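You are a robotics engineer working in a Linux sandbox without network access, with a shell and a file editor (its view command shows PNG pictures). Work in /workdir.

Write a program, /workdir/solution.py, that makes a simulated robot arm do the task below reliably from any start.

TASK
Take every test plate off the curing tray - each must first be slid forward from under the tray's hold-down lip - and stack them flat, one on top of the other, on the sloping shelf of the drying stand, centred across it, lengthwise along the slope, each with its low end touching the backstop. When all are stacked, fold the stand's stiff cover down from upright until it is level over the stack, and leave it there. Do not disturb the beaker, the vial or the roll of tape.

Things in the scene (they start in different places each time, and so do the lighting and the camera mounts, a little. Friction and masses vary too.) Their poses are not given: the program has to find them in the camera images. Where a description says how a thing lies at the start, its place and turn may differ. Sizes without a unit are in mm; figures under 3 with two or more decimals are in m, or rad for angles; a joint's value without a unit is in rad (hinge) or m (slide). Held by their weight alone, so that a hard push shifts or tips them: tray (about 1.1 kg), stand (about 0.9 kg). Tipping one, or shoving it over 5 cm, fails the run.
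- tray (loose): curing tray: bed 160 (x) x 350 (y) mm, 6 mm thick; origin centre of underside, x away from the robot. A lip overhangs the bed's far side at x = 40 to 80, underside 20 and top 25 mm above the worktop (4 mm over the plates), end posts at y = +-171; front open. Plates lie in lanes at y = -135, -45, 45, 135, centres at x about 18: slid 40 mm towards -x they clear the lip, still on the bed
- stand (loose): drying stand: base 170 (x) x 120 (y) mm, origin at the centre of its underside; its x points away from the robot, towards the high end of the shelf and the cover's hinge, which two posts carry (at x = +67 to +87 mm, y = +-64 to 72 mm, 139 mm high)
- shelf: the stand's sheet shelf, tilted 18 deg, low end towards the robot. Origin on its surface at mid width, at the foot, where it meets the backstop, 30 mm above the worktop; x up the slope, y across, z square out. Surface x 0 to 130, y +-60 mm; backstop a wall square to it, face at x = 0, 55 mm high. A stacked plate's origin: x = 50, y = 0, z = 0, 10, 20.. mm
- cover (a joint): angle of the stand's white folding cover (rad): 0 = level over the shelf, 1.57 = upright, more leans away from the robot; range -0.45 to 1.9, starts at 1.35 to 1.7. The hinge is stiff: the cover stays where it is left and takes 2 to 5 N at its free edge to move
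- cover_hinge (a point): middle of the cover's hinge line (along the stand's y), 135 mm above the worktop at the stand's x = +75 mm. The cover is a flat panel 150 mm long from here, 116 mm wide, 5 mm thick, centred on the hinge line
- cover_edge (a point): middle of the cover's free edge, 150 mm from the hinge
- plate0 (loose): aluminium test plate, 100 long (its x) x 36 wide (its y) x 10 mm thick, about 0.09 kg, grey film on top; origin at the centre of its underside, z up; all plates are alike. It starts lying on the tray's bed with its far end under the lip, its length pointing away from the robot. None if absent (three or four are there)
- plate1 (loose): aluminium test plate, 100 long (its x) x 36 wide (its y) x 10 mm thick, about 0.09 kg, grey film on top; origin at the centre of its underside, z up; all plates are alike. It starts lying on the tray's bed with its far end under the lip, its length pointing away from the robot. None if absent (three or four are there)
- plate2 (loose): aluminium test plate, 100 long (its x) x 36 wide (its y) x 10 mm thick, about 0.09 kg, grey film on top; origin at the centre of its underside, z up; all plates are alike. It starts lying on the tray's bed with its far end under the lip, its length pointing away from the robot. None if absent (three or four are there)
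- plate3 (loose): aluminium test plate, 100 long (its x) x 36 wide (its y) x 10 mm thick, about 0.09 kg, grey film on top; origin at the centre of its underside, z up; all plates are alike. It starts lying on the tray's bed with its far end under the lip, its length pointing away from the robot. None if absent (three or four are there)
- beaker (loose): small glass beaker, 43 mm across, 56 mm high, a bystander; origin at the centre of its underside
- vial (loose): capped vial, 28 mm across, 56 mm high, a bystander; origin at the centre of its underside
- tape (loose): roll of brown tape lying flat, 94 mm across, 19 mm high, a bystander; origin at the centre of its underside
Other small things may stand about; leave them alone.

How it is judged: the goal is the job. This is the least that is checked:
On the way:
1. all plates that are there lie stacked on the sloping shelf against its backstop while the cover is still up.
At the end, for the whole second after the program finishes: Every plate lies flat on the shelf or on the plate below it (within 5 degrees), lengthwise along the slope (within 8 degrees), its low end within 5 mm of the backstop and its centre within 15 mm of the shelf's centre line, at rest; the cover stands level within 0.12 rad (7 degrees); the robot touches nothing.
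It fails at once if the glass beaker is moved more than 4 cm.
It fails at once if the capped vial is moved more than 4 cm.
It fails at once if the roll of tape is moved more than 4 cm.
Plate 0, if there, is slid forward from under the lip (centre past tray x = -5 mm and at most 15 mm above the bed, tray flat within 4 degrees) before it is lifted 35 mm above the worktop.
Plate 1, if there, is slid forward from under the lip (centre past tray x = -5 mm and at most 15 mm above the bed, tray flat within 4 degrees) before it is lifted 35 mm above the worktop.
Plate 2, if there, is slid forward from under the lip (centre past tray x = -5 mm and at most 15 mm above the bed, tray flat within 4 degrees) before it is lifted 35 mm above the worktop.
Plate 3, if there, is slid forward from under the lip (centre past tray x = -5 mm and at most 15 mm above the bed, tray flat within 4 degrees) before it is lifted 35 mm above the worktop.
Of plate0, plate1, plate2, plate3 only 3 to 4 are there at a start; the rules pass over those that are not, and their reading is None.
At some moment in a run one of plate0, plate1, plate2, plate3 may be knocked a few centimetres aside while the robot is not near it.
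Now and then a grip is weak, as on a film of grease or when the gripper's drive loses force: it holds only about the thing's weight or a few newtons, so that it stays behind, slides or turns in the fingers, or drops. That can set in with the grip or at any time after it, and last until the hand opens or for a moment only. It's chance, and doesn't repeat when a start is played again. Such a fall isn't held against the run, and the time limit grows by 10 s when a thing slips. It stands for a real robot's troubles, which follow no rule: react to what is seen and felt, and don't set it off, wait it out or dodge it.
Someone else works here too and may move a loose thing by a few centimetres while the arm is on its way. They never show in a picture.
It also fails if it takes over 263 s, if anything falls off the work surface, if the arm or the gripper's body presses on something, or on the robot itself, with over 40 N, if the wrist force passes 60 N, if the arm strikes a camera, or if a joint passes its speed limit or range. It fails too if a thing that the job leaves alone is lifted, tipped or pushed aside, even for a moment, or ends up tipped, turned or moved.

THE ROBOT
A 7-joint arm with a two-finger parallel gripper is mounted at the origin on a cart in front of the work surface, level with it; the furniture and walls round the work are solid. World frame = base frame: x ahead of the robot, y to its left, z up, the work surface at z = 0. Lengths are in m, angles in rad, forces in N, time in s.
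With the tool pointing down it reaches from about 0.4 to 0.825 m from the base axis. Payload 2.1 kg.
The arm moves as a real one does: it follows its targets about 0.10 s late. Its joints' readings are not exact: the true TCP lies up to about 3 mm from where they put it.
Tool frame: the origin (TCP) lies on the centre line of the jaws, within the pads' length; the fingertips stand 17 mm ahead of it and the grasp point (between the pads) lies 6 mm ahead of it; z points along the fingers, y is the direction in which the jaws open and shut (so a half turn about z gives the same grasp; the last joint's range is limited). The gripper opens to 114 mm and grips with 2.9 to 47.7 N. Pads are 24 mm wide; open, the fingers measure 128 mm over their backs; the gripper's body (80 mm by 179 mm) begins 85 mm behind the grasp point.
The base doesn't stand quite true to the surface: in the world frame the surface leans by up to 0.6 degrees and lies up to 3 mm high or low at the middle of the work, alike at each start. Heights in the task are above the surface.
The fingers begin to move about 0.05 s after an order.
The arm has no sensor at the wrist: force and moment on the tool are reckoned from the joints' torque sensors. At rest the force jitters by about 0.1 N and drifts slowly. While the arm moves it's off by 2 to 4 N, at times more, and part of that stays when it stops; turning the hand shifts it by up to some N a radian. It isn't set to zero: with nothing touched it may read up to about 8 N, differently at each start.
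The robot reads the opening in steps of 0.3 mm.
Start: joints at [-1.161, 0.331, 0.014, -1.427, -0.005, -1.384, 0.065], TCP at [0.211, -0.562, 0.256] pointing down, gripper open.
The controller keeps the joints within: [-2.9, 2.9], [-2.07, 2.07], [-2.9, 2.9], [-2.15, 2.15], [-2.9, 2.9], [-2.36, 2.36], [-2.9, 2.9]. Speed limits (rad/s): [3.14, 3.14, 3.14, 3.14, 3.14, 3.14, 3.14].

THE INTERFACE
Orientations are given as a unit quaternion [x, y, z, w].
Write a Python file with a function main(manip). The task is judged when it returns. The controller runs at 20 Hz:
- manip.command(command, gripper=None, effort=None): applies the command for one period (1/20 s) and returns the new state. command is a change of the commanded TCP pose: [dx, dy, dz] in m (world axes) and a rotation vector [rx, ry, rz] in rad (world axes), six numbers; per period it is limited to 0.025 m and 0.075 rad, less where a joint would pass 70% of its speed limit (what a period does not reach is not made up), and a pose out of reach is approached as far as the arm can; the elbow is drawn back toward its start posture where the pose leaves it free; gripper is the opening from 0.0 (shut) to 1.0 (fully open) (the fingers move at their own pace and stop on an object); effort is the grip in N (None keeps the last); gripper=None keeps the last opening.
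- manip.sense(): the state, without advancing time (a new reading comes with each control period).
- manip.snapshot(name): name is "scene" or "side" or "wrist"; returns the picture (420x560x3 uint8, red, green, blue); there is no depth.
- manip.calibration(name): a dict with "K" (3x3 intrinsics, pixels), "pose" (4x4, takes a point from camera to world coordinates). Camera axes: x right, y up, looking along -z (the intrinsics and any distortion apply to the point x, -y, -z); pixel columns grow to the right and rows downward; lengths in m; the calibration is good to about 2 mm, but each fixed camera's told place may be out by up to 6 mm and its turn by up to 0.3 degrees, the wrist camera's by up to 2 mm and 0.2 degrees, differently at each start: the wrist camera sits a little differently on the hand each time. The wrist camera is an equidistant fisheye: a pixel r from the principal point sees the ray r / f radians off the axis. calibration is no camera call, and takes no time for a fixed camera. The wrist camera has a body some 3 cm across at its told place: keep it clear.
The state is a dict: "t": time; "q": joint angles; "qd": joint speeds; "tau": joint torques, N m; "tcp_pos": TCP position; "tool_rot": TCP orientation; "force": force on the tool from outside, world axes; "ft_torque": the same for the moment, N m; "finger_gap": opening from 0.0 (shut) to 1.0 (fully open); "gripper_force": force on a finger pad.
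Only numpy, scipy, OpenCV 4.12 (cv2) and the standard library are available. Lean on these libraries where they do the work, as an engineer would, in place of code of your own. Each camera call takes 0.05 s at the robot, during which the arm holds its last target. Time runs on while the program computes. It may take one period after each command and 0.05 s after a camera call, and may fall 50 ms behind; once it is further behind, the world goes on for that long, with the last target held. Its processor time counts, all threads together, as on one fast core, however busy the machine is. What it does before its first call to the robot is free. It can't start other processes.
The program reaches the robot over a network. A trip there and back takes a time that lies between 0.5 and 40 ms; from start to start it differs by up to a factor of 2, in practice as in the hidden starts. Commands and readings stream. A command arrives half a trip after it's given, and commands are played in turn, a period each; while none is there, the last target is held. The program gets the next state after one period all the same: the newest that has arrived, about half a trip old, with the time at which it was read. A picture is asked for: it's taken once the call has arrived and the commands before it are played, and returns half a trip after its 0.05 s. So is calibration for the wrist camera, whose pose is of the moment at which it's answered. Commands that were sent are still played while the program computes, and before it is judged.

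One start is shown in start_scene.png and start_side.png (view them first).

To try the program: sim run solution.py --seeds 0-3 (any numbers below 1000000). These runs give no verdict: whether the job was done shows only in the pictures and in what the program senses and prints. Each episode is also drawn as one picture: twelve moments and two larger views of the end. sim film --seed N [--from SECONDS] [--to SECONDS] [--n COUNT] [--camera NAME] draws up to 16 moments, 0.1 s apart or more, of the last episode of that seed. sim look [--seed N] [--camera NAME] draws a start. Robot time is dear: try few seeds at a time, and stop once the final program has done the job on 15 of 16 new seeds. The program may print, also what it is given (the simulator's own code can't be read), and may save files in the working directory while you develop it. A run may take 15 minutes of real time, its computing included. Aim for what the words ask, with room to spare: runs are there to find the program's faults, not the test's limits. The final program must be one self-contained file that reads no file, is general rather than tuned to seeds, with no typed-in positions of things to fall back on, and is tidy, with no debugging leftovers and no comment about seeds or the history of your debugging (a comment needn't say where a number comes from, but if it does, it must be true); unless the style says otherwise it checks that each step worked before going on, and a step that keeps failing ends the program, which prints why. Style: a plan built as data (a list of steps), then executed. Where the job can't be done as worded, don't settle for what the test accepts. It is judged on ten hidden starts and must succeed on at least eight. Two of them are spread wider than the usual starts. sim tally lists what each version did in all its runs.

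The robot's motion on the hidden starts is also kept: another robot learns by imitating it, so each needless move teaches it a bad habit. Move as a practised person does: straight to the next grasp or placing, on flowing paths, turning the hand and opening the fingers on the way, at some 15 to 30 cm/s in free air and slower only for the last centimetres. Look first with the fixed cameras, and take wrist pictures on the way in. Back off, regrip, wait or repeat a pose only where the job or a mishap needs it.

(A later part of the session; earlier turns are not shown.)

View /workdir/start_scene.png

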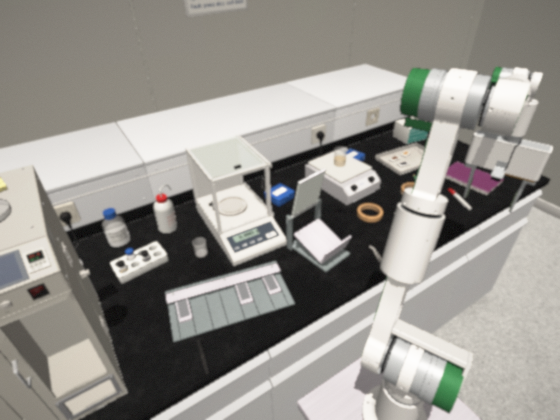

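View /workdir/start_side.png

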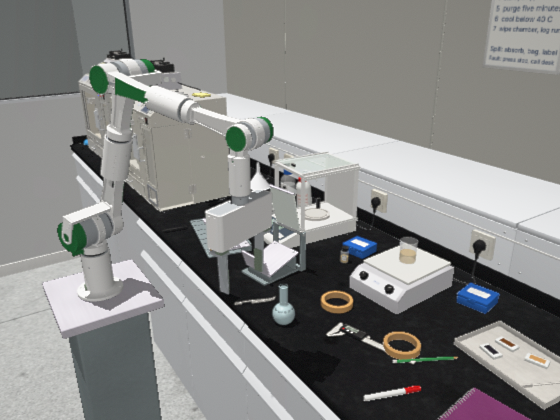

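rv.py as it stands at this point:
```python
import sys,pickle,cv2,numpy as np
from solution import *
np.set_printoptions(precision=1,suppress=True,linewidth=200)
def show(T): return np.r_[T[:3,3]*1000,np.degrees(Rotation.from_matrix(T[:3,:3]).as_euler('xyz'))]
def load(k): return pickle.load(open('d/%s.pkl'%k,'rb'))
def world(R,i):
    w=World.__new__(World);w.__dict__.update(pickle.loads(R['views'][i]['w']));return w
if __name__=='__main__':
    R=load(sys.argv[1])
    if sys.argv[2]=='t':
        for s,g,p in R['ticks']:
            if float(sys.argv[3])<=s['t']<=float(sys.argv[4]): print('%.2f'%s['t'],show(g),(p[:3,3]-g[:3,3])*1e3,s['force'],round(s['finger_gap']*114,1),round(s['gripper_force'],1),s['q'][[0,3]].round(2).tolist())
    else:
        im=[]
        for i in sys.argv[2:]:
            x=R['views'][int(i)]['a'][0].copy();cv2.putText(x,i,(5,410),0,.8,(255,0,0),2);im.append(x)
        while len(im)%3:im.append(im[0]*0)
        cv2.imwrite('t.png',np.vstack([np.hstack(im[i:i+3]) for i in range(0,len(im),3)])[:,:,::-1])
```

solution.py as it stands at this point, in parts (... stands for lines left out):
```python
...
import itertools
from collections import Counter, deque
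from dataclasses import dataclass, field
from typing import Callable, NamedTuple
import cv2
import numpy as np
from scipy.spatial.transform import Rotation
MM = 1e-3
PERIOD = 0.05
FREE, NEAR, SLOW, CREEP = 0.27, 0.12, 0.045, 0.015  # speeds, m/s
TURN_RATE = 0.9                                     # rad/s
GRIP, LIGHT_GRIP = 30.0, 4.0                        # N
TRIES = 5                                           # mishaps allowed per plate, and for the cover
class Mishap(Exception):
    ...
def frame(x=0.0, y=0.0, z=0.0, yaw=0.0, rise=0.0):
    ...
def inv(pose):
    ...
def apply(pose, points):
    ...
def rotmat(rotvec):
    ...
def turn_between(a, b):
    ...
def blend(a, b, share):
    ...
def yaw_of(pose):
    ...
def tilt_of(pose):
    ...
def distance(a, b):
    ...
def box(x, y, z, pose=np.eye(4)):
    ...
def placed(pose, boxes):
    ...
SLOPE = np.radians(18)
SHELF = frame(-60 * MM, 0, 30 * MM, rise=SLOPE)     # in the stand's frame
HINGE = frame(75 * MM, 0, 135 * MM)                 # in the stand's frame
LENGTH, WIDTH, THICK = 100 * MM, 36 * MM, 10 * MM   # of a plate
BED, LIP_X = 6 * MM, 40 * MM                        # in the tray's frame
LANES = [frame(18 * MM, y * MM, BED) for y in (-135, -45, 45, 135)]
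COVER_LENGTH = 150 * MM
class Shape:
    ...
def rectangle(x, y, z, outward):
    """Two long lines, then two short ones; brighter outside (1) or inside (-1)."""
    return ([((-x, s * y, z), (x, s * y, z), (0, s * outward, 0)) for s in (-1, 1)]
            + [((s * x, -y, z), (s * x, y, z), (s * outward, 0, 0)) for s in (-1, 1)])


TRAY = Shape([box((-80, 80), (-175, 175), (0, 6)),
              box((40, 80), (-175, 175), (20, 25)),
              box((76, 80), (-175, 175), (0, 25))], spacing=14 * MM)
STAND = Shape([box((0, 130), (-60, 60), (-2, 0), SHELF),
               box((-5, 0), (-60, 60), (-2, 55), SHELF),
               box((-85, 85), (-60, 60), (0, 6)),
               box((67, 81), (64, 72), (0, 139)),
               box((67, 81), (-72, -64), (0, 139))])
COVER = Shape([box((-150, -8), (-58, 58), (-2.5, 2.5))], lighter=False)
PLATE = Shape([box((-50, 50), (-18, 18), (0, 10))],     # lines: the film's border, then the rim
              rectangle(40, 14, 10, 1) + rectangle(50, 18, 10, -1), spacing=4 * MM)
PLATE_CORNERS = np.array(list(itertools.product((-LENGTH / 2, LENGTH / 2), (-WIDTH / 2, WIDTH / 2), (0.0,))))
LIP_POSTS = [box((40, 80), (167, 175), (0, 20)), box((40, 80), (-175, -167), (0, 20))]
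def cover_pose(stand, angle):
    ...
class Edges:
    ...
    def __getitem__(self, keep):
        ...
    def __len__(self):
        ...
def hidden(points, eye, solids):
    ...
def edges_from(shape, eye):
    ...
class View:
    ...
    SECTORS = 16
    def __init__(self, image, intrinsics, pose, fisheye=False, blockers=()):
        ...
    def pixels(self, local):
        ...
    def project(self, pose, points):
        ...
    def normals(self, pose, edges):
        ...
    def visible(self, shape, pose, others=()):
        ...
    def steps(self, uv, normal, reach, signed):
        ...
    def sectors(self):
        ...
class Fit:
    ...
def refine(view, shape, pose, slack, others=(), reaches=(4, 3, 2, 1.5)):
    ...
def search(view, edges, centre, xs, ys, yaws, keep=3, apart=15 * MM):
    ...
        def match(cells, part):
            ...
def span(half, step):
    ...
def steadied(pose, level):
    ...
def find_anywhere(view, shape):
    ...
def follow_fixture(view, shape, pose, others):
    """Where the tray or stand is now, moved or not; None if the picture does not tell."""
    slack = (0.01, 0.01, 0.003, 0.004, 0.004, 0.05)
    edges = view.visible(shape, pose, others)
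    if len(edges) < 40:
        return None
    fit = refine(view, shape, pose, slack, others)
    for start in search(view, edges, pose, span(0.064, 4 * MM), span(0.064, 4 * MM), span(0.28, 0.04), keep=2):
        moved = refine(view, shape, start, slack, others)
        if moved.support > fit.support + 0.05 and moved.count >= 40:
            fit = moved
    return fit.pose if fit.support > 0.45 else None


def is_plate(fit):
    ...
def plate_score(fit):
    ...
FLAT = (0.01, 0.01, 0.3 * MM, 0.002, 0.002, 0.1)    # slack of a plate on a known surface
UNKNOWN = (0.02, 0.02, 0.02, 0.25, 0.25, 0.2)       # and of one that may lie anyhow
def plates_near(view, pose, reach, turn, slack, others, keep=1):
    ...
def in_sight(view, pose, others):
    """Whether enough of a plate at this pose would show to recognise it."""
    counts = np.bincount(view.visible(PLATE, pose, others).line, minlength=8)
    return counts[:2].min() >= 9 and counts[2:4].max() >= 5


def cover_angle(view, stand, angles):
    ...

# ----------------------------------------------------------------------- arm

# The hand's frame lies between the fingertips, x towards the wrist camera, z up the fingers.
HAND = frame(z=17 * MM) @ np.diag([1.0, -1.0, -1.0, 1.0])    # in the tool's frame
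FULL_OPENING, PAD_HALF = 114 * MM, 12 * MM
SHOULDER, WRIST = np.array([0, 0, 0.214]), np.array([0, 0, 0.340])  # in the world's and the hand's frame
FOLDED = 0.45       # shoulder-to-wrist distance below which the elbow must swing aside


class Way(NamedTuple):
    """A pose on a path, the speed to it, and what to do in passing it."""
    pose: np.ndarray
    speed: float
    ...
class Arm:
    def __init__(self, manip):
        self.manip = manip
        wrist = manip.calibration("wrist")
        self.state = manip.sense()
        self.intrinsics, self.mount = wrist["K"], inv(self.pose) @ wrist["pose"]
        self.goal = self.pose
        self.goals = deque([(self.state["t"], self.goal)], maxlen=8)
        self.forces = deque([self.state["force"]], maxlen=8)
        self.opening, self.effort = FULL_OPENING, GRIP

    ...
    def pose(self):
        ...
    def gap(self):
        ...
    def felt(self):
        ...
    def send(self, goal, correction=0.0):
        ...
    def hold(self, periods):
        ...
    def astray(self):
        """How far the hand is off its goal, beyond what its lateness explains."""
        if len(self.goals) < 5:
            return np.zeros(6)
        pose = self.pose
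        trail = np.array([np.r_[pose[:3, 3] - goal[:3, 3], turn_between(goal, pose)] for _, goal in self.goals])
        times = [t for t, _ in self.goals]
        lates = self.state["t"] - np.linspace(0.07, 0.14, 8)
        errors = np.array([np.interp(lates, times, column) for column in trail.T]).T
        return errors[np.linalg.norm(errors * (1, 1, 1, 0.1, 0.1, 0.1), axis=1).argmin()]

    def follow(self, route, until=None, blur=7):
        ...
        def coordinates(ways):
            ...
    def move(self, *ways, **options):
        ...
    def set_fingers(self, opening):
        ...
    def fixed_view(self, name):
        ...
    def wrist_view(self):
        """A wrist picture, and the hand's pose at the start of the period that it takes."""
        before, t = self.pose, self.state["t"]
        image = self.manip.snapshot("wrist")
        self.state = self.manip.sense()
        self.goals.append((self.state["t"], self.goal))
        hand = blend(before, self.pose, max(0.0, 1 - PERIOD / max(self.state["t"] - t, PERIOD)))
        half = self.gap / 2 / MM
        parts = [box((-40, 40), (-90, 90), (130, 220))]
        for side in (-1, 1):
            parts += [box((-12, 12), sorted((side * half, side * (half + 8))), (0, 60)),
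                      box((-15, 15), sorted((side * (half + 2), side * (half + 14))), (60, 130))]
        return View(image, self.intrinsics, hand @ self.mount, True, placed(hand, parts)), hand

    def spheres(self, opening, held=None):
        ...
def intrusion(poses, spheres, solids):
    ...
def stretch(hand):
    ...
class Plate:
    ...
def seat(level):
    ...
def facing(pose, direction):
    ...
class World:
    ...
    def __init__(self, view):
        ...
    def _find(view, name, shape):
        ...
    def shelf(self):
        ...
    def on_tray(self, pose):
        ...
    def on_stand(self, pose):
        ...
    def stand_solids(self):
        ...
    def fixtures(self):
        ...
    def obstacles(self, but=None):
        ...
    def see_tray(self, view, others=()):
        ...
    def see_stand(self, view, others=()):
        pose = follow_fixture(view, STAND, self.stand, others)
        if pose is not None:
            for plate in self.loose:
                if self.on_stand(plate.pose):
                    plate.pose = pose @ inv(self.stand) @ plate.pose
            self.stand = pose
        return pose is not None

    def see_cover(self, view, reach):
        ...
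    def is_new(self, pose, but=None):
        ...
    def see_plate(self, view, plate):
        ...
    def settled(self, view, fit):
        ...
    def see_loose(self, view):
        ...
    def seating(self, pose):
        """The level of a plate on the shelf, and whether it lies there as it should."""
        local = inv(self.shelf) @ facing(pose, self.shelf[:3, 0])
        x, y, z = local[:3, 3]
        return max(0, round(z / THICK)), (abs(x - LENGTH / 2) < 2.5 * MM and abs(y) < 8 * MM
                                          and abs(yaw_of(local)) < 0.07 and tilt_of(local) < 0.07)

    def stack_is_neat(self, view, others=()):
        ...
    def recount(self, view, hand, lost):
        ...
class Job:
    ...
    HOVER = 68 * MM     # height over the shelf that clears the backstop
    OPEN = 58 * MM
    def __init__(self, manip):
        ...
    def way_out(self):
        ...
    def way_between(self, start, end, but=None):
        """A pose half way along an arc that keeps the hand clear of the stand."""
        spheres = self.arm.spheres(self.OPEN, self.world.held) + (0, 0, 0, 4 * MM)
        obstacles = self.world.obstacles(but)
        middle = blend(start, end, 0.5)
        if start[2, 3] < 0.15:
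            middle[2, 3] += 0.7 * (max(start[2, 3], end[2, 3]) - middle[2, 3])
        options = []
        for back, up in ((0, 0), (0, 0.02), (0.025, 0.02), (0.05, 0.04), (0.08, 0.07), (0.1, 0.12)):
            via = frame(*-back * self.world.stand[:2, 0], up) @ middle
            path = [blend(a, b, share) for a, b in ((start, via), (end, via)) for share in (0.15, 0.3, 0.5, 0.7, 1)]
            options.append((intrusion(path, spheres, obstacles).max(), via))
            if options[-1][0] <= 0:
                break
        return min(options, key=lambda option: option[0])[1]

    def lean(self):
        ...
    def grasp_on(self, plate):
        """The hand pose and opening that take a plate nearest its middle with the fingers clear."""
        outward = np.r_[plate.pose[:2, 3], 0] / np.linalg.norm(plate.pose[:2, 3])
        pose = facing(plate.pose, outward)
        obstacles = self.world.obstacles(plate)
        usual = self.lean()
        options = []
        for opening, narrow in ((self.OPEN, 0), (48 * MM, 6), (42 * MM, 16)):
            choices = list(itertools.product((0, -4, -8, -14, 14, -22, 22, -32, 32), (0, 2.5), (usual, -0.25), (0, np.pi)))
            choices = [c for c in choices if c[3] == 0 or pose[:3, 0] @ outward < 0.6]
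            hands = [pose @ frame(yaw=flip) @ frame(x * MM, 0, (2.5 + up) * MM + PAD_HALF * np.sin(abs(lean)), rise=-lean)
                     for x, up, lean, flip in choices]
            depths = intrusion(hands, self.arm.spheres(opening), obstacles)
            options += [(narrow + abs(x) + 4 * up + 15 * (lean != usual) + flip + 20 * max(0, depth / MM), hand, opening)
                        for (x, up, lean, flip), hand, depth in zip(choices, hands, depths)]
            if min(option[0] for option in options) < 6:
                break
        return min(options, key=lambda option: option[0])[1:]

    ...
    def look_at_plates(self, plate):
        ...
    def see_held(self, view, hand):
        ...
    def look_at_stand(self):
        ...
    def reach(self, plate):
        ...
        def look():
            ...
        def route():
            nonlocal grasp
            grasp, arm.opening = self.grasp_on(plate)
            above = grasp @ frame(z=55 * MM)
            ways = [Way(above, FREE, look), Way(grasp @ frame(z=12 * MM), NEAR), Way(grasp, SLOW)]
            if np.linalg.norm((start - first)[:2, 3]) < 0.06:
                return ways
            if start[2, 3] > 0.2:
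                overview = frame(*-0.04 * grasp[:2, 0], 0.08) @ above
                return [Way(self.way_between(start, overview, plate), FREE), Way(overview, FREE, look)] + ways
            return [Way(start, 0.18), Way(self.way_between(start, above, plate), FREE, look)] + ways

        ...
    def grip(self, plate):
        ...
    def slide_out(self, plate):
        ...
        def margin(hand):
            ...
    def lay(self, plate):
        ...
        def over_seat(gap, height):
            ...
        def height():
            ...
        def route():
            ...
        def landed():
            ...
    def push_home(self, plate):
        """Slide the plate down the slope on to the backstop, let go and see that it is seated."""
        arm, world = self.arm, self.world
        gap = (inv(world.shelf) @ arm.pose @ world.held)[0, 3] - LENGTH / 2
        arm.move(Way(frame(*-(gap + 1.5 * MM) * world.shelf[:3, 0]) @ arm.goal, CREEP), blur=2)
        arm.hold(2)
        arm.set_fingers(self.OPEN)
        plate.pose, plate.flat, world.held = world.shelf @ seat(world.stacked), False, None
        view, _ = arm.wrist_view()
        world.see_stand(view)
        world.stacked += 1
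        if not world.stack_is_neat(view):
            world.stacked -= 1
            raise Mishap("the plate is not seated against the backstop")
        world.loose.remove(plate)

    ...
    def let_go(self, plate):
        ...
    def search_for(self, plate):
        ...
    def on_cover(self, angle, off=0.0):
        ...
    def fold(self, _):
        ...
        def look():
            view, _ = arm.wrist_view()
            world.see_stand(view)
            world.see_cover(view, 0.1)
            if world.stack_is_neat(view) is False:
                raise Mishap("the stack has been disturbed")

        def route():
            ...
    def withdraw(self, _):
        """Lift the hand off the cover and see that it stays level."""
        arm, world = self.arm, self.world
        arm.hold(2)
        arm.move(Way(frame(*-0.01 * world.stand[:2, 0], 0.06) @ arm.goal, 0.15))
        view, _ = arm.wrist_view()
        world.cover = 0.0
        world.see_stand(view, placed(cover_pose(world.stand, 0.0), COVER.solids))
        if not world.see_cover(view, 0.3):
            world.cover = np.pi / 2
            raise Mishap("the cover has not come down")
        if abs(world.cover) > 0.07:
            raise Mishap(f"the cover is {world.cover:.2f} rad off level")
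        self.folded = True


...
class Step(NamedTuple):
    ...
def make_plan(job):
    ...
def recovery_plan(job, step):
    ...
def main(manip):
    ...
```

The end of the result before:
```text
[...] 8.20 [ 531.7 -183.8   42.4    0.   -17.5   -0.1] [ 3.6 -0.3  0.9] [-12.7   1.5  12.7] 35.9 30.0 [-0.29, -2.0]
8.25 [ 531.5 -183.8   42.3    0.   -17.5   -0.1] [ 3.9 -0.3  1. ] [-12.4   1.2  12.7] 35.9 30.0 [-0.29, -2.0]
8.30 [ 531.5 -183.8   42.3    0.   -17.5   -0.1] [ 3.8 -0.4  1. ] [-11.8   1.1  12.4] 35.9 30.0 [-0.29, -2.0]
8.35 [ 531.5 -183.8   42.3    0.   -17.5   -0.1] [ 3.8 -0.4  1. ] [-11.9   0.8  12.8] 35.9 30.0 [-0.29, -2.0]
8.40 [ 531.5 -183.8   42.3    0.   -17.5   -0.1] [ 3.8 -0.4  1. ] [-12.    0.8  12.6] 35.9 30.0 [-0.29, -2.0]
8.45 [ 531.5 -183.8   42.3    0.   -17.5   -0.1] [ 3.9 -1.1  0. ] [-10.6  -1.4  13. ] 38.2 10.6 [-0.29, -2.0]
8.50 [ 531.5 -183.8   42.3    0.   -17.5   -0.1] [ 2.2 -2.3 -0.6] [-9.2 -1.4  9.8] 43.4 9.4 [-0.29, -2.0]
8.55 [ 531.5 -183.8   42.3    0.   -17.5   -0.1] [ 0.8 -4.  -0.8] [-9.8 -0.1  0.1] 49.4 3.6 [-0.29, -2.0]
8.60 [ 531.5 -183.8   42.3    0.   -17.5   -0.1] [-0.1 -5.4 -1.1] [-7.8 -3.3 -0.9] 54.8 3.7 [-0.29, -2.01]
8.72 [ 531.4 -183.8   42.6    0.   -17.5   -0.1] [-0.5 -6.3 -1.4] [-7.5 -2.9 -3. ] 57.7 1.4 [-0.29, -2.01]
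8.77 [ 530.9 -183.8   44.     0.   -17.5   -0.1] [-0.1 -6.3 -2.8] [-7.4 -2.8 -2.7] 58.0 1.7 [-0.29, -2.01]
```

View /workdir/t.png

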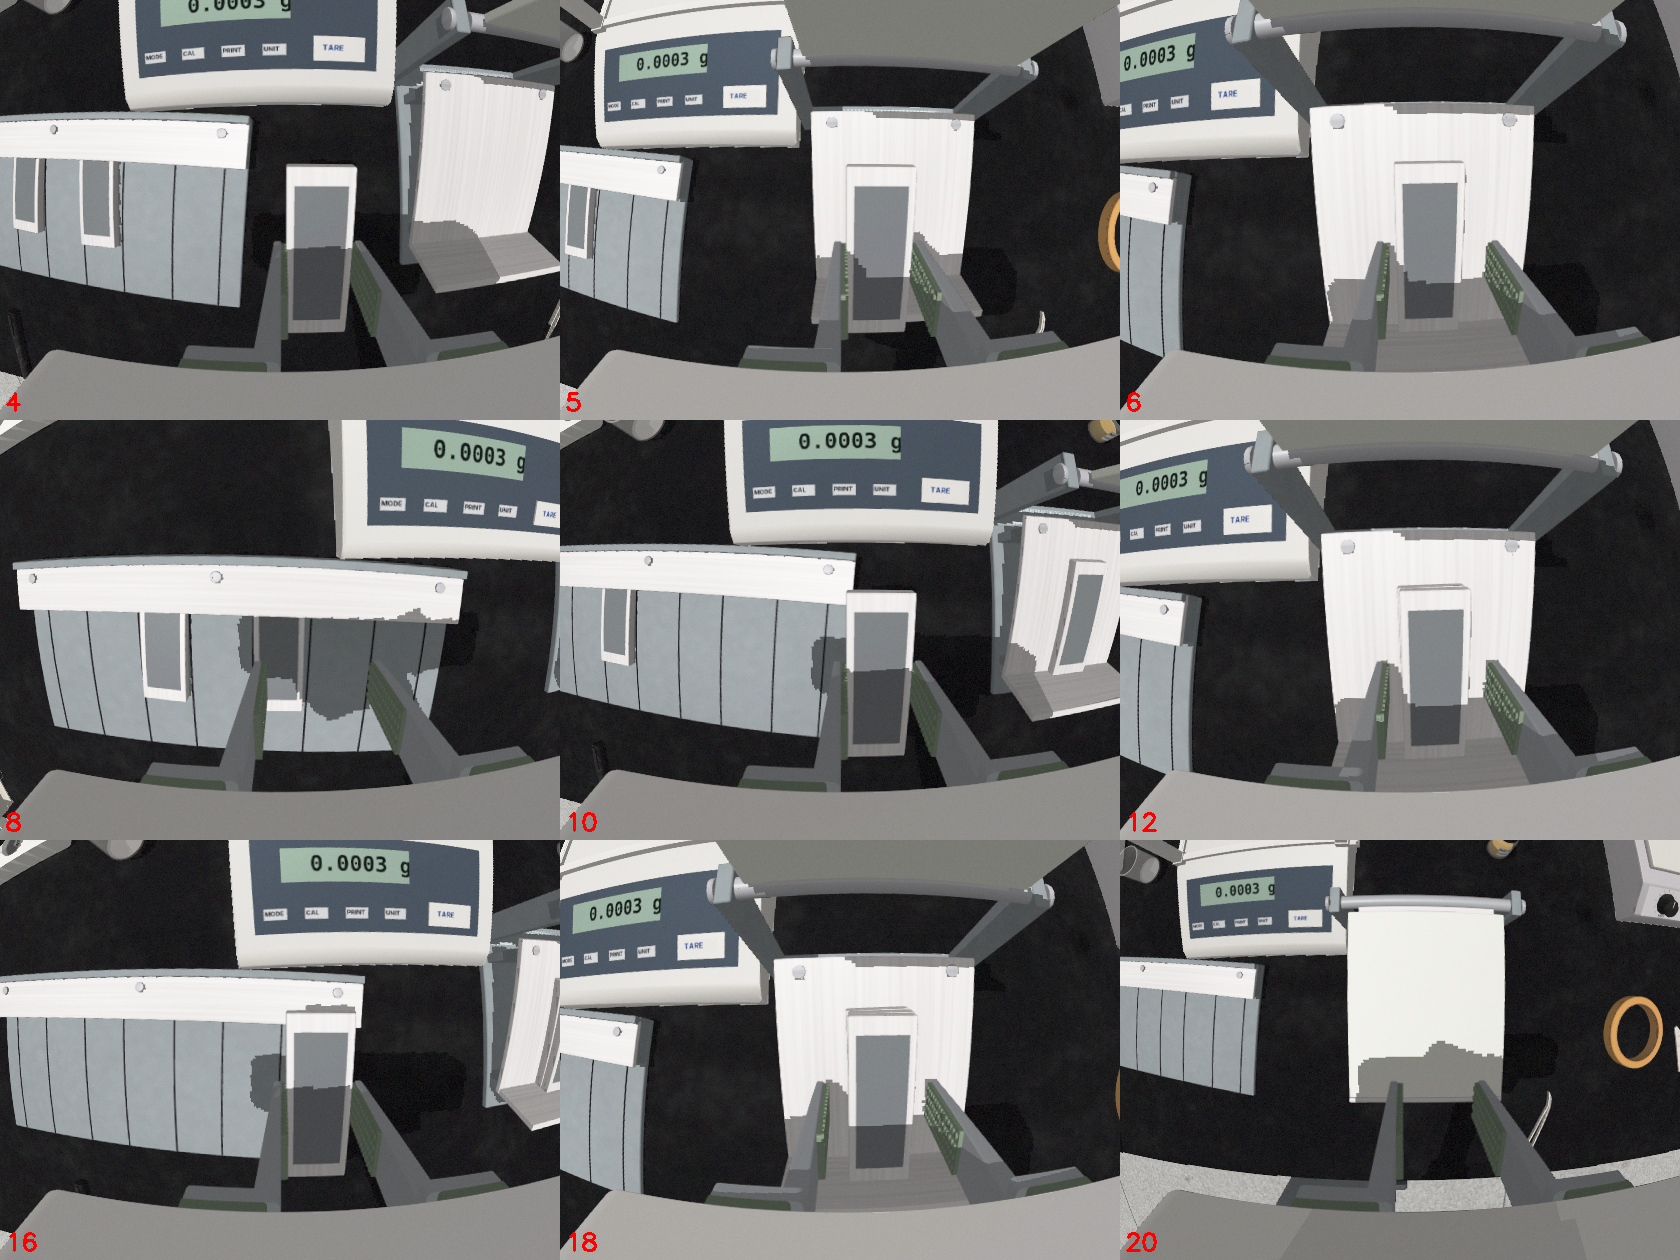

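```bash
cd /workdir; cat > ov.py <<'E'
from rv import *
R=load(sys.argv[1]);ims=[]
for i in map(int,sys.argv[2:]):
    v=View(*R['views'][i]['a']);w=world(R,i)
    f=refine(v,STAND,w.stand,(0.01, 0.01, 0.003, 0.004, 0.004, 0.05));print(show(f.pose),f.support,f.count)
    im=cv2.resize(R['views'][i]['a'][0][20:360,150:450],None,fx=3,fy=3,interpolation=cv2.INTER_CUBIC)
    e=v.visible(STAND,f.pose);uv,n=v.normals(f.pose,e);o,c=v.steps(uv,n,1.5,True)
    for u,ok in zip(uv,c*(abs(o)<1)): cv2.circle(im,tuple(((u-(150,20)+.5)*3-.5).round().astype(int).tolist()),2,(0,200,0) if ok>.5 else (255,0,0),-1)
    ims.append(im)
cv2.imwrite('t.png',np.hstack(ims)[:,:,::-1])
E
python3 ov.py r1410 17 18; python3 rv.py r1410 t 3.7 5.0 | cut -c1-110; cat > tm.py <<'E'
from rv import *
R=load(sys.argv[1]);ts=np.array([s['t'] for s,_,_ in R['ticks']])
for i,x in enumerate(R['views'][1:-1],1):
    k=np.searchsorted(ts,x['t']-1e-6)-1
    vel=(x['hand'][:3,3]-R['ticks'][k-1][2][:3,3])/(x['t']-ts[k-1])
    v=View(*x['a']);w=world(R,i);out=[]
    for S_,p in((TRAY,w.tray),(STAND,w.stand)):
        f=refine(v,S_,p,(0.01, 0.01, 0.003, 0.004, 0.004, 0.05))
        out.append(show(f.pose)[:3] if f.count>70 and f.support>.5 else None)
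    print(i,round((x['t']-ts[k])*1e3),vel*1e3,*out)
E
python3 tm.py r1410
```

View /workdir/t.png

```text
[ 550.8 -183.    -0.7    0.1   -0.1   -0.3] 0.5329982042312622 113
[ 551.8 -183.3   -0.9    0.1   -0.2   -0.4] 0.5505307912826538 99
3.82 [539.5  47.4  54.6   0.2  -0.   -6.3] [-2.1 -3.2  8.4] [-7.2 -2.3 -2. ] 58.0 0.0 [-0.12, -1.87]
3.87 [540.   47.3  47.5   0.2  -0.   -6.4] [-1.6 -2.2 13.1] [-8.9 -1.9 -1.4] 58.0 0.0 [-0.12, -1.87]
3.92 [540.   47.3  41.1   0.2   0.   -6.4] [-0.3 -0.7 14.2] [-8.4 -0.2 -2.5] 58.0 0.0 [-0.11, -1.87]
3.97 [539.9  47.3  35.    0.2   0.   -6.4] [ 2.2  0.9 14.3] [-8.6 -1.2 -2.9] 58.0 0.0 [-0.1, -1.87]
4.02 [539.9  47.3  29.2   0.2   0.   -6.4] [ 3.9  2.3 13.6] [-7.6  0.9 -1.7] 58.0 0.0 [-0.09, -1.88]
4.07 [539.9  47.3  24.    0.2   0.   -6.4] [ 2.8  3.  12.2] [-7.9 -0.2 -2.1] 58.0 0.0 [-0.09, -1.88]
4.12 [539.9  47.4  19.7   0.2   0.   -6.4] [ 1.9  3.  10.3] [-6.  -2.1 -2.4] 58.0 0.0 [-0.08, -1.89]
4.17 [539.9  47.4  16.3   0.2   0.   -6.5] [1.  2.5 8.3] [-7.7  0.3 -3. ] 58.0 0.0 [-0.07, -1.89]
4.22 [539.9  47.4  13.6   0.2   0.   -6.5] [0.3 1.6 6.5] [-5.7 -0.2 -2.5] 58.0 0.0 [-0.07, -1.89]
4.27 [539.9  47.4  11.3   0.2   0.   -6.5] [-0.   0.8  5.2] [-6.1 -1.7 -3.2] 58.0 0.0 [-0.06, -1.89]
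4.32 [539.9  47.4   9.5   0.2   0.   -6.5] [-0.1  0.3  4.3] [-7.5 -0.5 -4.2] 58.0 0.0 [-0.06, -1.9]
4.37 [539.9  47.4   8.1   0.2   0.   -6.5] [-0.2  0.1  3.3] [-8.8 -1.8 -4.7] 58.0 0.0 [-0.06, -1.9]
4.42 [539.9  47.4   7.2   0.2   0.   -6.5] [-0.4  0.1  2.3] [-8.4 -0.7 -4.2] 58.0 0.0 [-0.05, -1.9]
4.47 [539.9  47.4   6.9   0.2   0.   -6.5] [-0.5  0.2  1.3] [-7.  -1.5 -2.7] 58.0 0.0 [-0.05, -1.9]
4.52 [539.9  47.4   6.8   0.2   0.   -6.5] [-0.7  0.4  0.5] [-7.4 -1.9 -1.9] 58.0 0.0 [-0.04, -1.9]
4.57 [539.9  47.4   6.8   0.2   0.   -6.5] [-1.2  0.6 -0.1] [-6.9 -1.8 -2. ] 58.0 0.0 [-0.04, -1.9]
4.62 [539.9  47.4   6.8   0.2   0.   -6.5] [-1.6  0.8 -0.5] [-8.1 -1.7 -2. ] 55.7 0.0 [-0.03, -1.9]
4.67 [539.9  47.4   6.8   0.2   0.   -6.5] [-2.2  1.1 -0.9] [-8.  -1.7 -2.9] 50.5 0.0 [-0.03, -1.9]
4.72 [539.9  47.4   6.8   0.2   0.   -6.5] [-2.7  1.6 -1.2] [-7.3 -1.6 -1.7] 44.5 0.0 [-0.02, -1.9]
4.77 [539.9  47.4   6.8   0.2   0.   -6.5] [-3.1  2.3 -1.3] [-7.3 -1.5 -3.5] 37.9 0.9 [-0.02, -1.9]
4.82 [539.9  47.4   6.8   0.2   0.   -6.5] [-3.   3.1 -1.3] [-7.6 -2.2 -3.9] 35.9 30.0 [-0.02, -1.9]
4.87 [539.9  47.4   6.8   0.2   0.   -6.5] [-2.6  3.7 -1.2] [-8.  -2.9 -4.6] 35.9 30.0 [-0.01, -1.89]
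4.92 [539.5  47.5   6.8   0.2   0.   -6.5] [-1.9  3.9 -1. ] [-7.6 -1.4 -4.7] 35.9 30.0 [-0.01, -1.89]
4.97 [538.   47.7   6.8   0.2   0.   -6.5] [-0.3  2.9 -0.9] [-8.5 -1.4 -5.3] 35.9 30.0 [-0.0, -1.89]
1 58 [118.2 178.2 -87.4] None None
2 58 [  91.5   -4.3 -213.6] [536.6 181.7  -1.2] None
3 58 [-49.7  -3.6   0.6] [538.5 182.3   0.7] None
4 58 [   6.8 -238.6  106.8] [537.1 182.1   0.2] None
5 67 [  12.2 -200.6   -9.8] None None
6 67 [-12.2 -18.1  -1.9] None [ 549.5 -183.    -1.7]
7 67 [ 29.7 265.8 -21.2] [537.  184.1  -0.3] [ 550.5 -180.9   -0.9]
8 67 [ 38.8 224.1 -71.3] [537.9 184.4  -1.9] None
9 67 [-11.9  -2.9   4.6] [538.8 182.6   0.5] None
10 67 [   7.1 -246.9   69.7] [538.  184.3   0.3] [ 550.3 -185.    -0. ]
11 67 [   8.1 -210.    -0.6] None [ 550.8 -184.7   -0.4]
12 58 [ -0.1  50.2 -11.8] None None
13 58 [ 32.2 267.4 -18.9] [536.8 181.5  -0.7] [ 550.5 -183.    -0.5]
14 58 [ 37.1 198.6 -69.6] [537.8 181.8  -0.8] None
15 58 [-31.5  13.2   0.1] [538.9 181.8   0.1] None
16 58 [   0.4 -254.4   67.3] [537.5 181.7   0. ] [ 550.5 -182.5   -0.1]
17 58 [   2.6 -200.7   -9.6] None [ 550.8 -183.    -0.7]
18 67 [-2.1  2.2 -2.7] None [ 551.8 -183.3   -0.9]
19 67 [ 80.4  -6.1 237.5] [536.6 182.6   0.2] [ 550.7 -184.1    0.7]
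```

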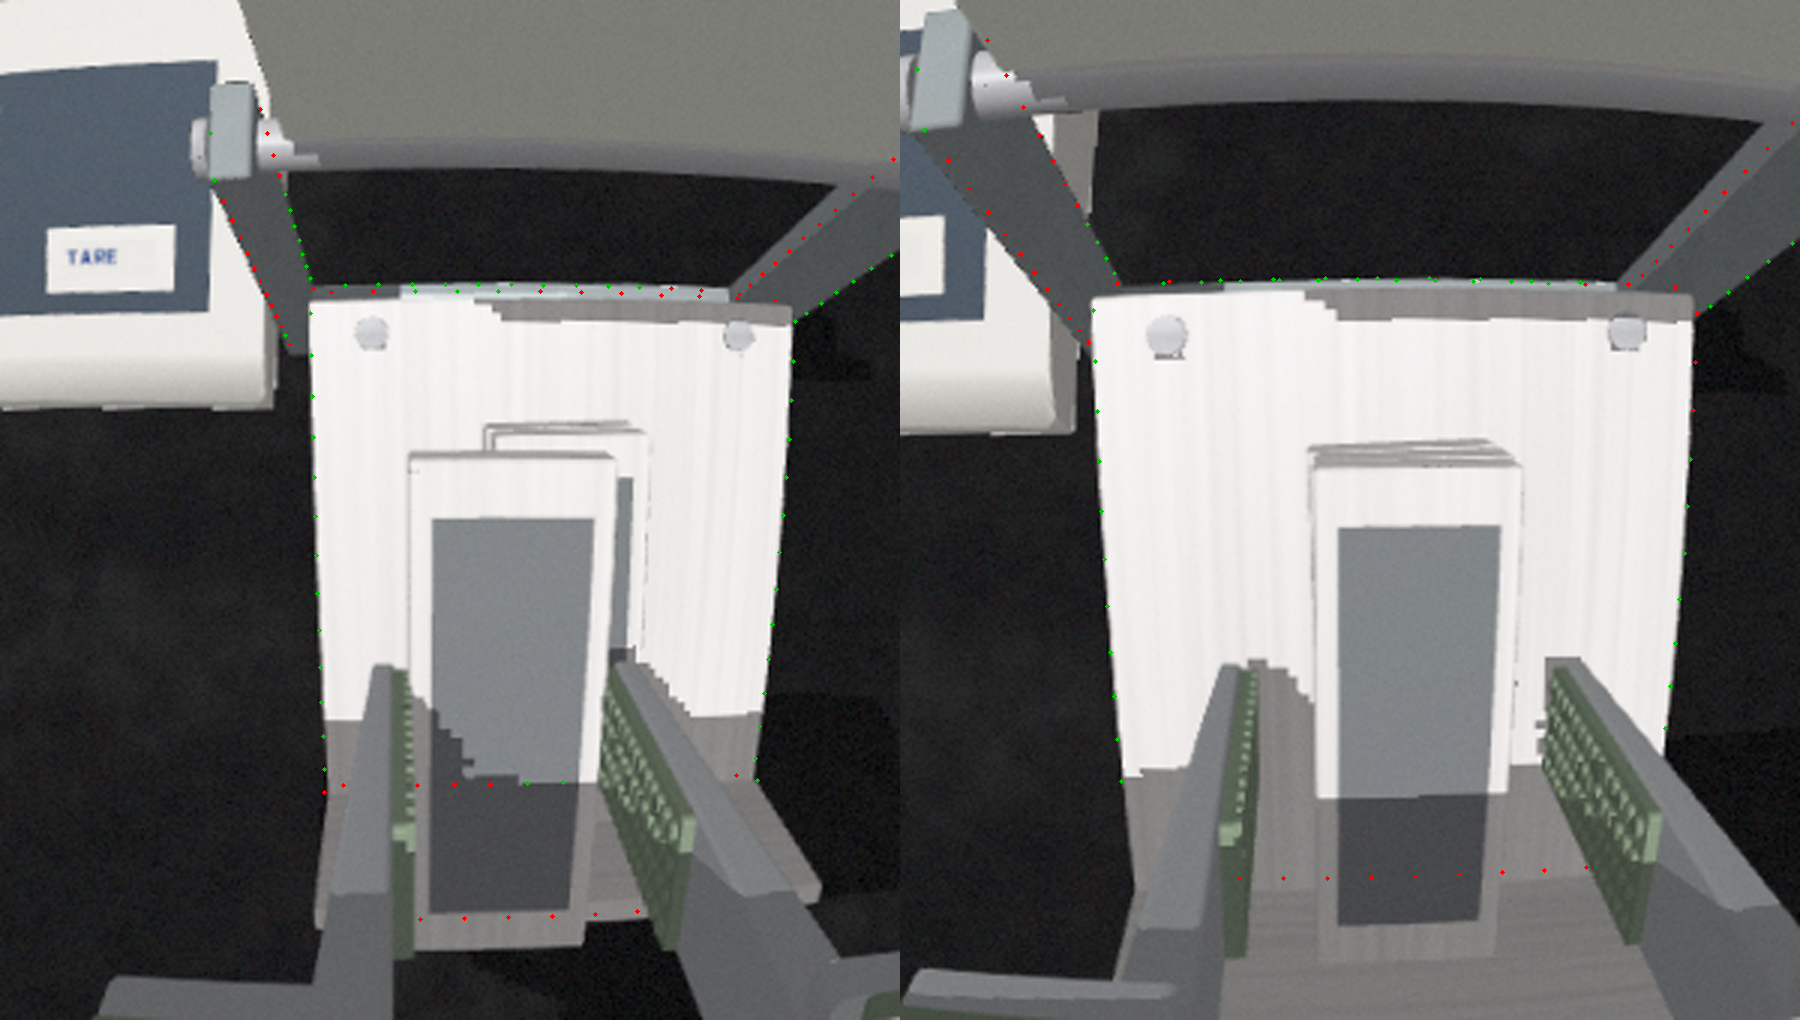

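```bash
cd /workdir; cat > v9.py <<'E'
from rv import *
R=load('r1410');V=[]
for i in(1,4,5,6,7,10,11,12,13,16,17,18,19):
    x=R['views'][i];w=world(R,i);o=placed(cover_pose(w.stand,1.485),COVER.solids)
    if w.held is not None:o+=placed(x['hand']@w.held,PLATE.solids)
    V.append((View(*x['a']),o))
def stand(x0,bz,bx=85):
    SH=frame(x0*MM,0,.03,rise=SLOPE)
    return Shape([box((0,130),(-60,60),(-2,0),SH),box((-5,0),(-60,60),(-2,55),SH),box((-bx,bx),(-60,60),(0,bz)),box((67,87),(64,72),(0,139)),box((67,87),(-72,-64),(0,139))],spacing=.006)
def sc(S,x0):
    r=[];P=[]
    for v,o in V:
        f=max((refine(v,S,frame(.549-(x0+60)*MM+d,-.183,0,.005),(0.01, 0.01, 0.003, 0.004, 0.004, 0.05),o) for d in(-.002,0,.002)),key=lambda f:f.support)
        e=v.visible(S,f.pose,o);uv,n=v.normals(f.pose,e);of,c=v.steps(uv,n,2,True);r.append((c*np.exp(-of**2/.5)).mean());P.append(f.pose[0,3]*1e3)
    return round(np.mean(r),3),round(np.std(P),2)
for x0 in(-60,-61,-62,-63,-64): print(x0,[tuple(map(float,sc(stand(x0,bz),x0))) for bz in(4,5,6,8,10)])
E
python3 v9.py
```

```text
-60 [(0.519, 0.64), (0.519, 0.65), (0.518, 0.66), (0.5, 0.7), (0.505, 0.48)]
-61 [(0.482, 0.72), (0.48, 0.73), (0.48, 0.66), (0.48, 0.57), (0.518, 0.56)]
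-62 [(0.49, 1.28), (0.475, 0.93), (0.469, 0.75), (0.486, 0.74), (0.497, 0.77)]
-63 [(0.463, 1.15), (0.443, 1.23), (0.441, 1.01), (0.446, 1.09), (0.467, 1.1)]
-64 [(0.442, 0.77), (0.424, 0.85), (0.423, 1.03), (0.428, 1.05), (0.446, 1.21)]
```

```bash
cd /workdir; sed -i '$d' v9.py; cat >> v9.py <<'E'
def stand2(x0,L,bz,bx):
    SH=frame(x0*MM,0,.03,rise=SLOPE)
    return Shape([box((0,L),(-60,60),(-2,0),SH),box((-5,0),(-60,60),(-2,55),SH),box((-85,bx),(-60,60),(0,bz)),box((67,87),(64,72),(0,139)),box((67,87),(-72,-64),(0,139))],spacing=.006)
for x0 in(-58,-59,-60,-61):
  for bz,bx in((6,85),(8,85),(10,85),(12,85),(6,87)): print(x0,bz,bx,[tuple(map(float,sc(stand2(x0,L,bz,bx),x0))) for L in(128,129,130)])
S=stand2(-60,130,6,85);ims=[]
for k in(0,2,3,5,9,12):
    v,o=V[k];f=refine(v,S,frame(.549,-.183,0,.005),(0.01, 0.01, 0.003, 0.004, 0.004, 0.05),o)
    e=v.visible(S,f.pose,o);uv,n=v.normals(f.pose,e);of,c=v.steps(uv,n,1.5,True)
    u0=np.clip(np.median(uv,0)-(100,110),0,(360,140)).astype(int)
    im=cv2.cvtColor(cv2.resize((255*((v.light-25)/255)**.7)[u0[1]:u0[1]+280,u0[0]:u0[0]+200].astype('u1'),None,fx=3,fy=3,interpolation=cv2.INTER_CUBIC),cv2.COLOR_GRAY2RGB)
    for u,ok in zip(uv,c*(abs(of)<1)): cv2.circle(im,tuple(((u-u0+.5)*3-.5).round().astype(int).tolist()),2,(0,200,0) if ok>.5 else (255,0,0),-1)
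    ims.append(im)
cv2.imwrite('t.png',np.vstack([np.hstack(ims[:3]),np.hstack(ims[3:])])[:,:,::-1])
E
python3 v9.py
```

View /workdir/t.png

```text
-58 6 85 [(0.46, 0.4), (0.461, 0.4), (0.459, 0.71)]
-58 8 85 [(0.453, 1.11), (0.451, 0.56), (0.456, 0.84)]
-58 10 85 [(0.459, 0.4), (0.462, 0.61), (0.466, 0.73)]
-58 12 85 [(0.488, 0.8), (0.465, 0.48), (0.463, 0.7)]
-58 6 87 [(0.502, 0.77), (0.49, 0.78), (0.473, 0.76)]
-59 6 85 [(0.435, 0.96), (0.484, 0.46), (0.481, 0.63)]
-59 8 85 [(0.448, 0.43), (0.471, 0.71), (0.487, 0.61)]
-59 10 85 [(0.477, 0.38), (0.478, 0.35), (0.484, 0.53)]
-59 12 85 [(0.475, 0.37), (0.513, 0.4), (0.494, 0.44)]
-59 6 87 [(0.488, 0.36), (0.526, 0.4), (0.507, 0.45)]
-60 6 85 [(0.462, 0.74), (0.46, 0.63), (0.518, 0.66)]
-60 8 85 [(0.459, 0.56), (0.459, 0.54), (0.5, 0.7)]
-60 10 85 [(0.465, 0.37), (0.497, 0.44), (0.505, 0.48)]
-60 12 85 [(0.487, 0.48), (0.507, 0.53), (0.536, 0.49)]
-60 6 87 [(0.511, 0.72), (0.522, 0.46), (0.559, 0.47)]
-61 6 85 [(0.483, 1.14), (0.486, 0.71), (0.48, 0.66)]
-61 8 85 [(0.471, 0.77), (0.483, 0.65), (0.48, 0.57)]
-61 10 85 [(0.478, 0.57), (0.493, 0.67), (0.518, 0.56)]
-61 12 85 [(0.505, 0.72), (0.511, 0.79), (0.532, 0.66)]
-61 6 87 [(0.524, 0.54), (0.526, 0.54), (0.542, 0.56)]
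```

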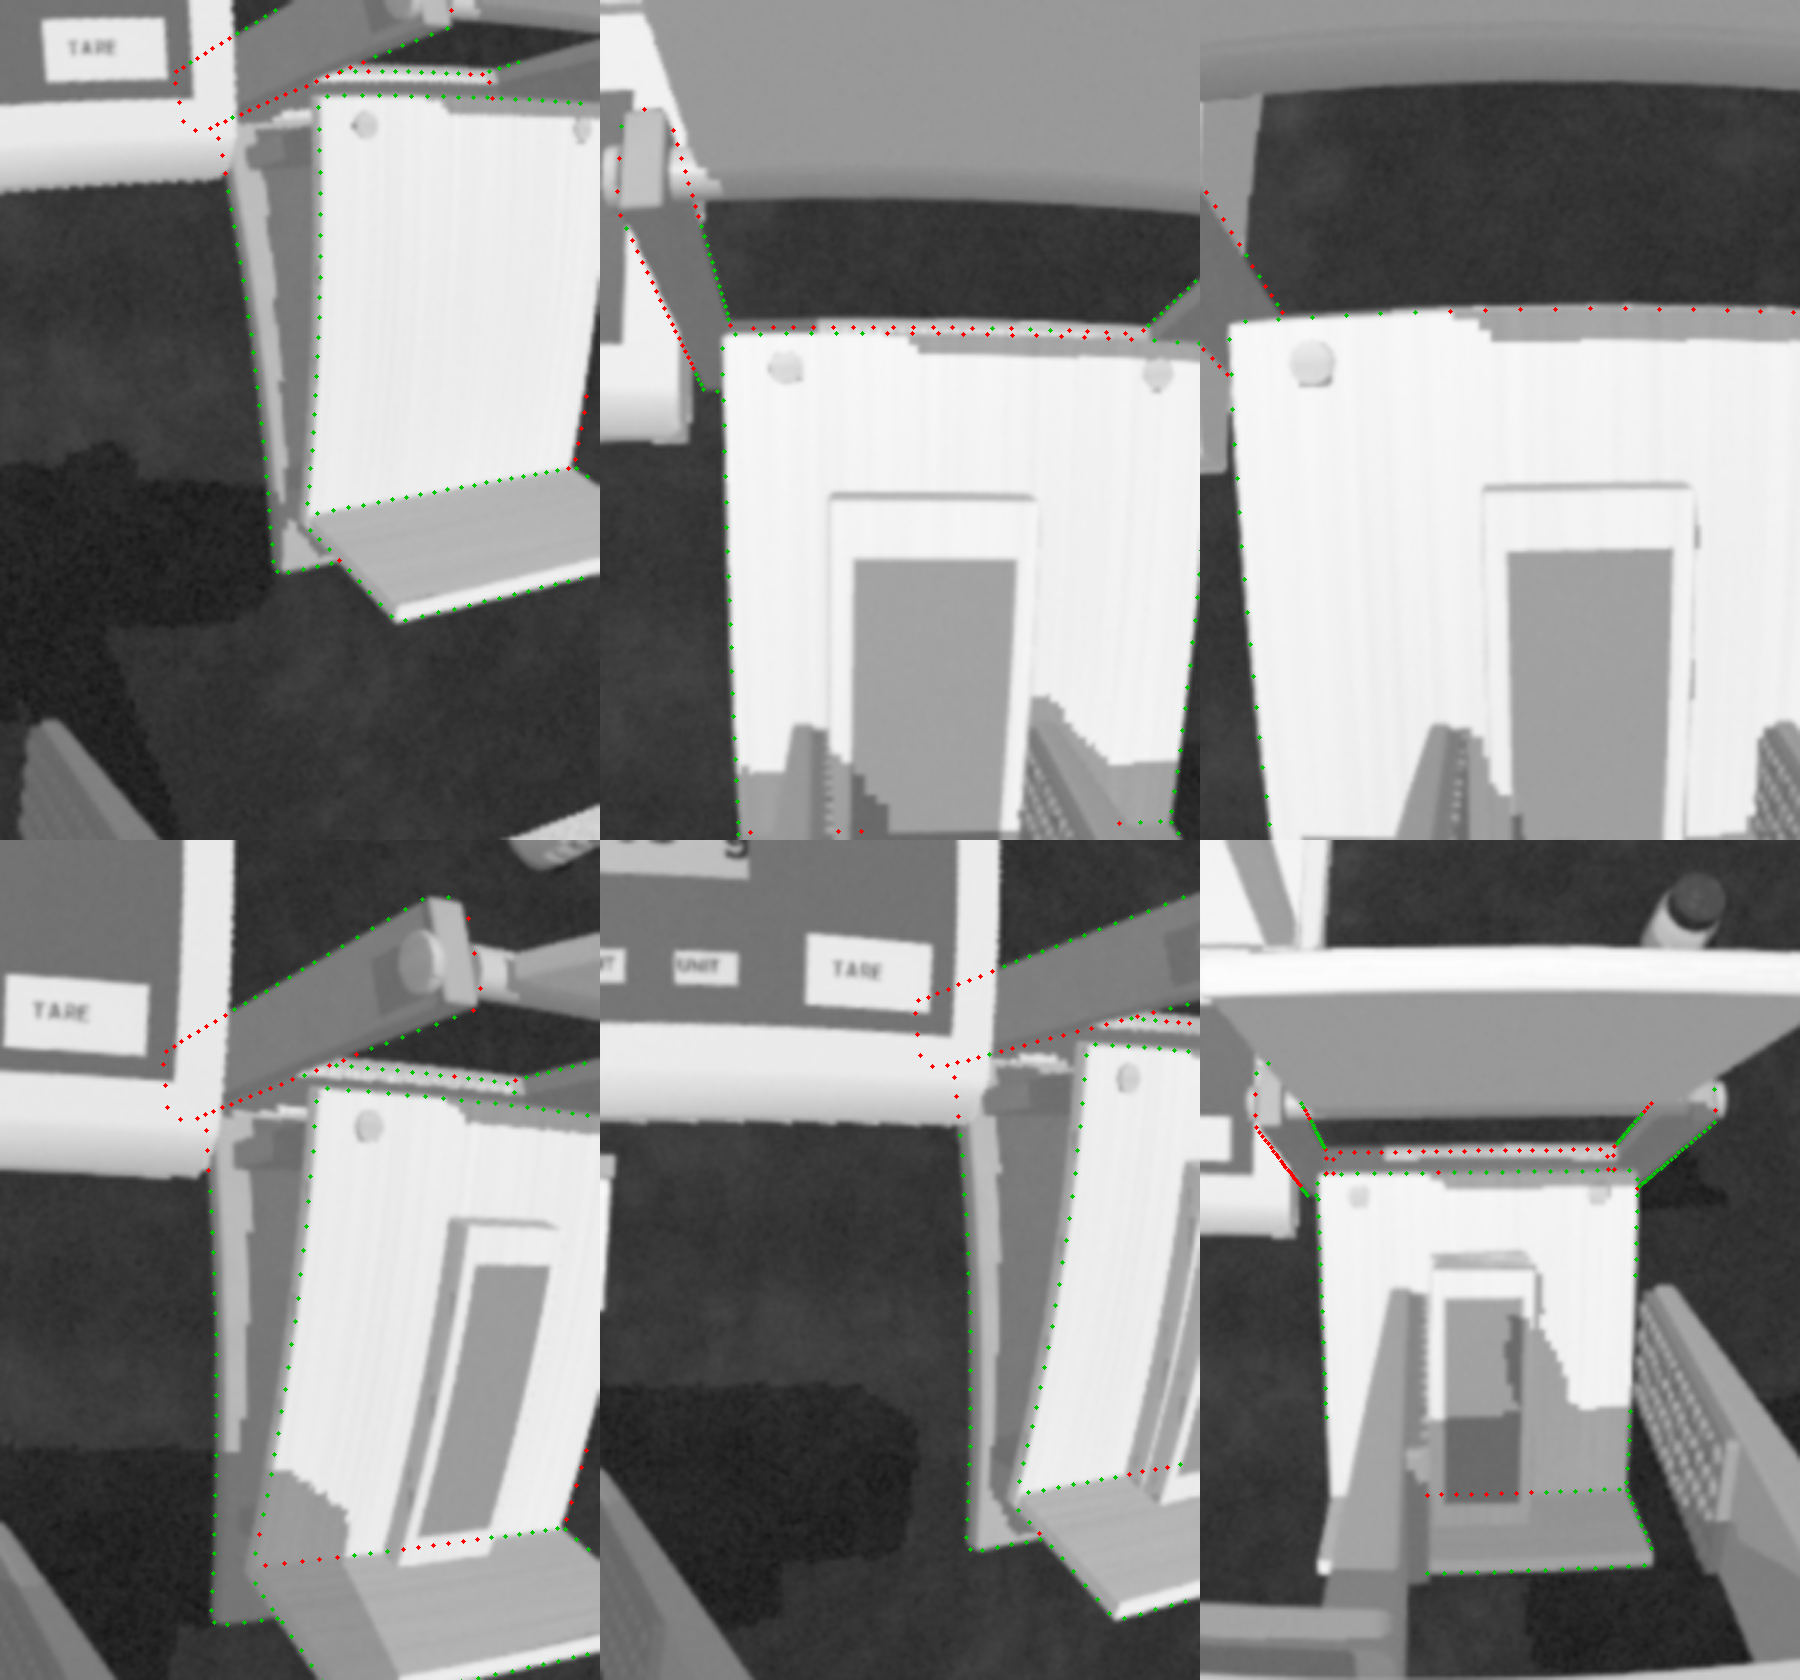

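```bash
cd /workdir; cat > ed.py <<'E'
def edit(*pairs):
    s=open('/workdir/solution.py').read()
    for a,b in pairs:
        assert s.count(a)==1,(s.count(a),a)
        s=s.replace(a,b)
    open('/workdir/solution.py','w').write(s)
E
python3 - <<'E'
from ed import edit
edit(("box((-85, 85), (-60, 60), (0, 6))","box((-85, 87), (-60, 60), (0, 6))"),
("(68, 82), (64" if False else "(67, 81), (64","(67, 87), (64"),("(67, 81), (-72","(67, 87), (-72"),
("fit.pose if fit.support > 0.45 else None","fit.pose if fit.support > 0.4 else None"),
("counts[2:4].max() >= 5","counts[2:4].max() >= 4"),
("FOLDED = 0.45 ","START_TCP = (0.211, -0.562, 0.256)  # the controller's target before the first command\nFOLDED = 0.45 "),
('''        self.goal = self.pose
''','''        self.goal = frame(*(START_TCP - self.state["tcp_pos"])) @ self.pose
        self.trip = np.inf      # shortest time seen from asking for a picture to its taking
'''),
('''        """How far the hand is off its goal, beyond what its lateness explains."""''','''        """How far the hand is off its goal, beyond what its lateness and friction explain."""'''),
('''        return errors[np.linalg.norm(errors * (1, 1, 1, 0.1, 0.1, 0.1), axis=1).argmin()]
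''','''        sizes = np.linalg.norm(errors * (1, 1, 1, 0.2, 0.2, 0.2), axis=1)
        return errors[sizes.argmin()] * np.clip(sizes.min() / (4 * MM) - 1, 0.05, 1)
'''),
('''        hand = blend(before, self.pose, max(0.0, 1 - PERIOD / max(self.state["t"] - t, PERIOD)))
''','''        took = max(self.state["t"] - t, PERIOD)
        self.trip = min(self.trip, took - PERIOD)
        hand = blend(before, self.pose, self.trip / took)
'''),
('''        pose = follow_fixture(view, STAND, self.stand, others)
''','''        others = list(others) + placed(cover_pose(self.stand, self.cover), COVER.solids)
        for level in range(self.stacked):
            others += placed(self.shelf @ seat(level), PLATE.solids)
        pose = follow_fixture(view, STAND, self.stand, others)
'''),
("        world.see_stand(view, placed(cover_pose(world.stand, 0.0), COVER.solids))\n",""),
("(2.5 + up) * MM","(3.5 + up) * MM"),("(0, 2.5), (usual","(0, 2), (usual"),
('''        """A pose half way along an arc that keeps the hand clear of the stand."""''','''        """A pose on an arc that keeps the hand clear of the stand, near enough to its end to see that."""'''),
('''blend(start, end, 0.5)
''','''blend(start, end, 0.5 if start[2, 3] > 0.2 else max(0.5, 1 - 0.125 / (distance(start, end) + MM)))
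'''),
("above = grasp @ frame(z=55 * MM)\n            ways = [Way(above, FREE, look), Way(grasp @ frame(z=12 * MM), NEAR)",
 "above = grasp @ frame(-18 * MM, 0, 58 * MM)     # a little back, so that the fingers do not hide it\n            ways = [Way(above, 0.22, look), Way(grasp @ frame(z=16 * MM), NEAR)"),
("-0.04 * grasp[:2, 0], 0.08","-0.02 * grasp[:2, 0], 0.08"),
("arm.move(Way(frame(*-(gap + 1.5 * MM) * world.shelf[:3, 0]) @ arm.goal, CREEP), blur=2)",
 "shift = world.shelf[:3, :3] @ (-gap - 1.5 * MM, 0, 0.8 * MM)\n        arm.move(Way(frame(*shift) @ arm.goal, CREEP), blur=2)"),
("(abs(x - LENGTH / 2) < 2.5 * MM and","(-5 * MM < x - LENGTH / 2 < 2 * MM and"),
('''        view, _ = arm.wrist_view()
        world.see_stand(view)
        world.stacked += 1
''','''        world.stacked += 1
        view, _ = arm.wrist_view()
        world.see_stand(view)
'''),
)
E
sim run dev.py --seeds 1-4
```

```text
seed 1: ran (31.47 s, 0.89 s of it while the program computed)
  peaks (forces smoothed over 0.04 s; joint_speed as a share of its limit): {'wrist_N': 8.48, 'joint_speed': 0.38}
  printed:
    Done: 3 plates stacked, cover at -0.02 rad.
    r1605
seed 2: ran (31.65 s, 0.67 s of it while the program computed)
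  peaks (forces smoothed over 0.04 s; joint_speed as a share of its limit): {'wrist_N': 12.61, 'joint_speed': 0.41}; upsets: ['stand was moved 19 mm at 6.5 s']
  printed:
    Done: 3 plates stacked, cover at 0.00 rad.
    r1606
seed 3: ran (31.35 s, 0.79 s of it while the program computed)
  peaks (forces smoothed over 0.04 s; joint_speed as a share of its limit): {'wrist_N': 7.8, 'joint_speed': 0.47}; upsets: ['stand was moved 25 mm at 3.1 s']
  printed:
    Done: 3 plates stacked, cover at -0.00 rad.
    r1609
seed 4: ran (29.98 s, 0.81 s of it while the program computed)
  peaks (forces smoothed over 0.04 s; joint_speed as a share of its limit): {'wrist_N': 14.93, 'joint_speed': 0.45}
  printed:
    Done: 3 plates stacked, cover at -0.03 rad.
    r1608
seed 1 drawn, picture: /workdir/pics/film_20_1.png
seed 2 drawn, picture: /workdir/pics/film_20_2.png
seed 3 drawn, picture: /workdir/pics/film_20_3.png
seed 4 drawn, picture: /workdir/pics/film_20_4.png
4 run
```

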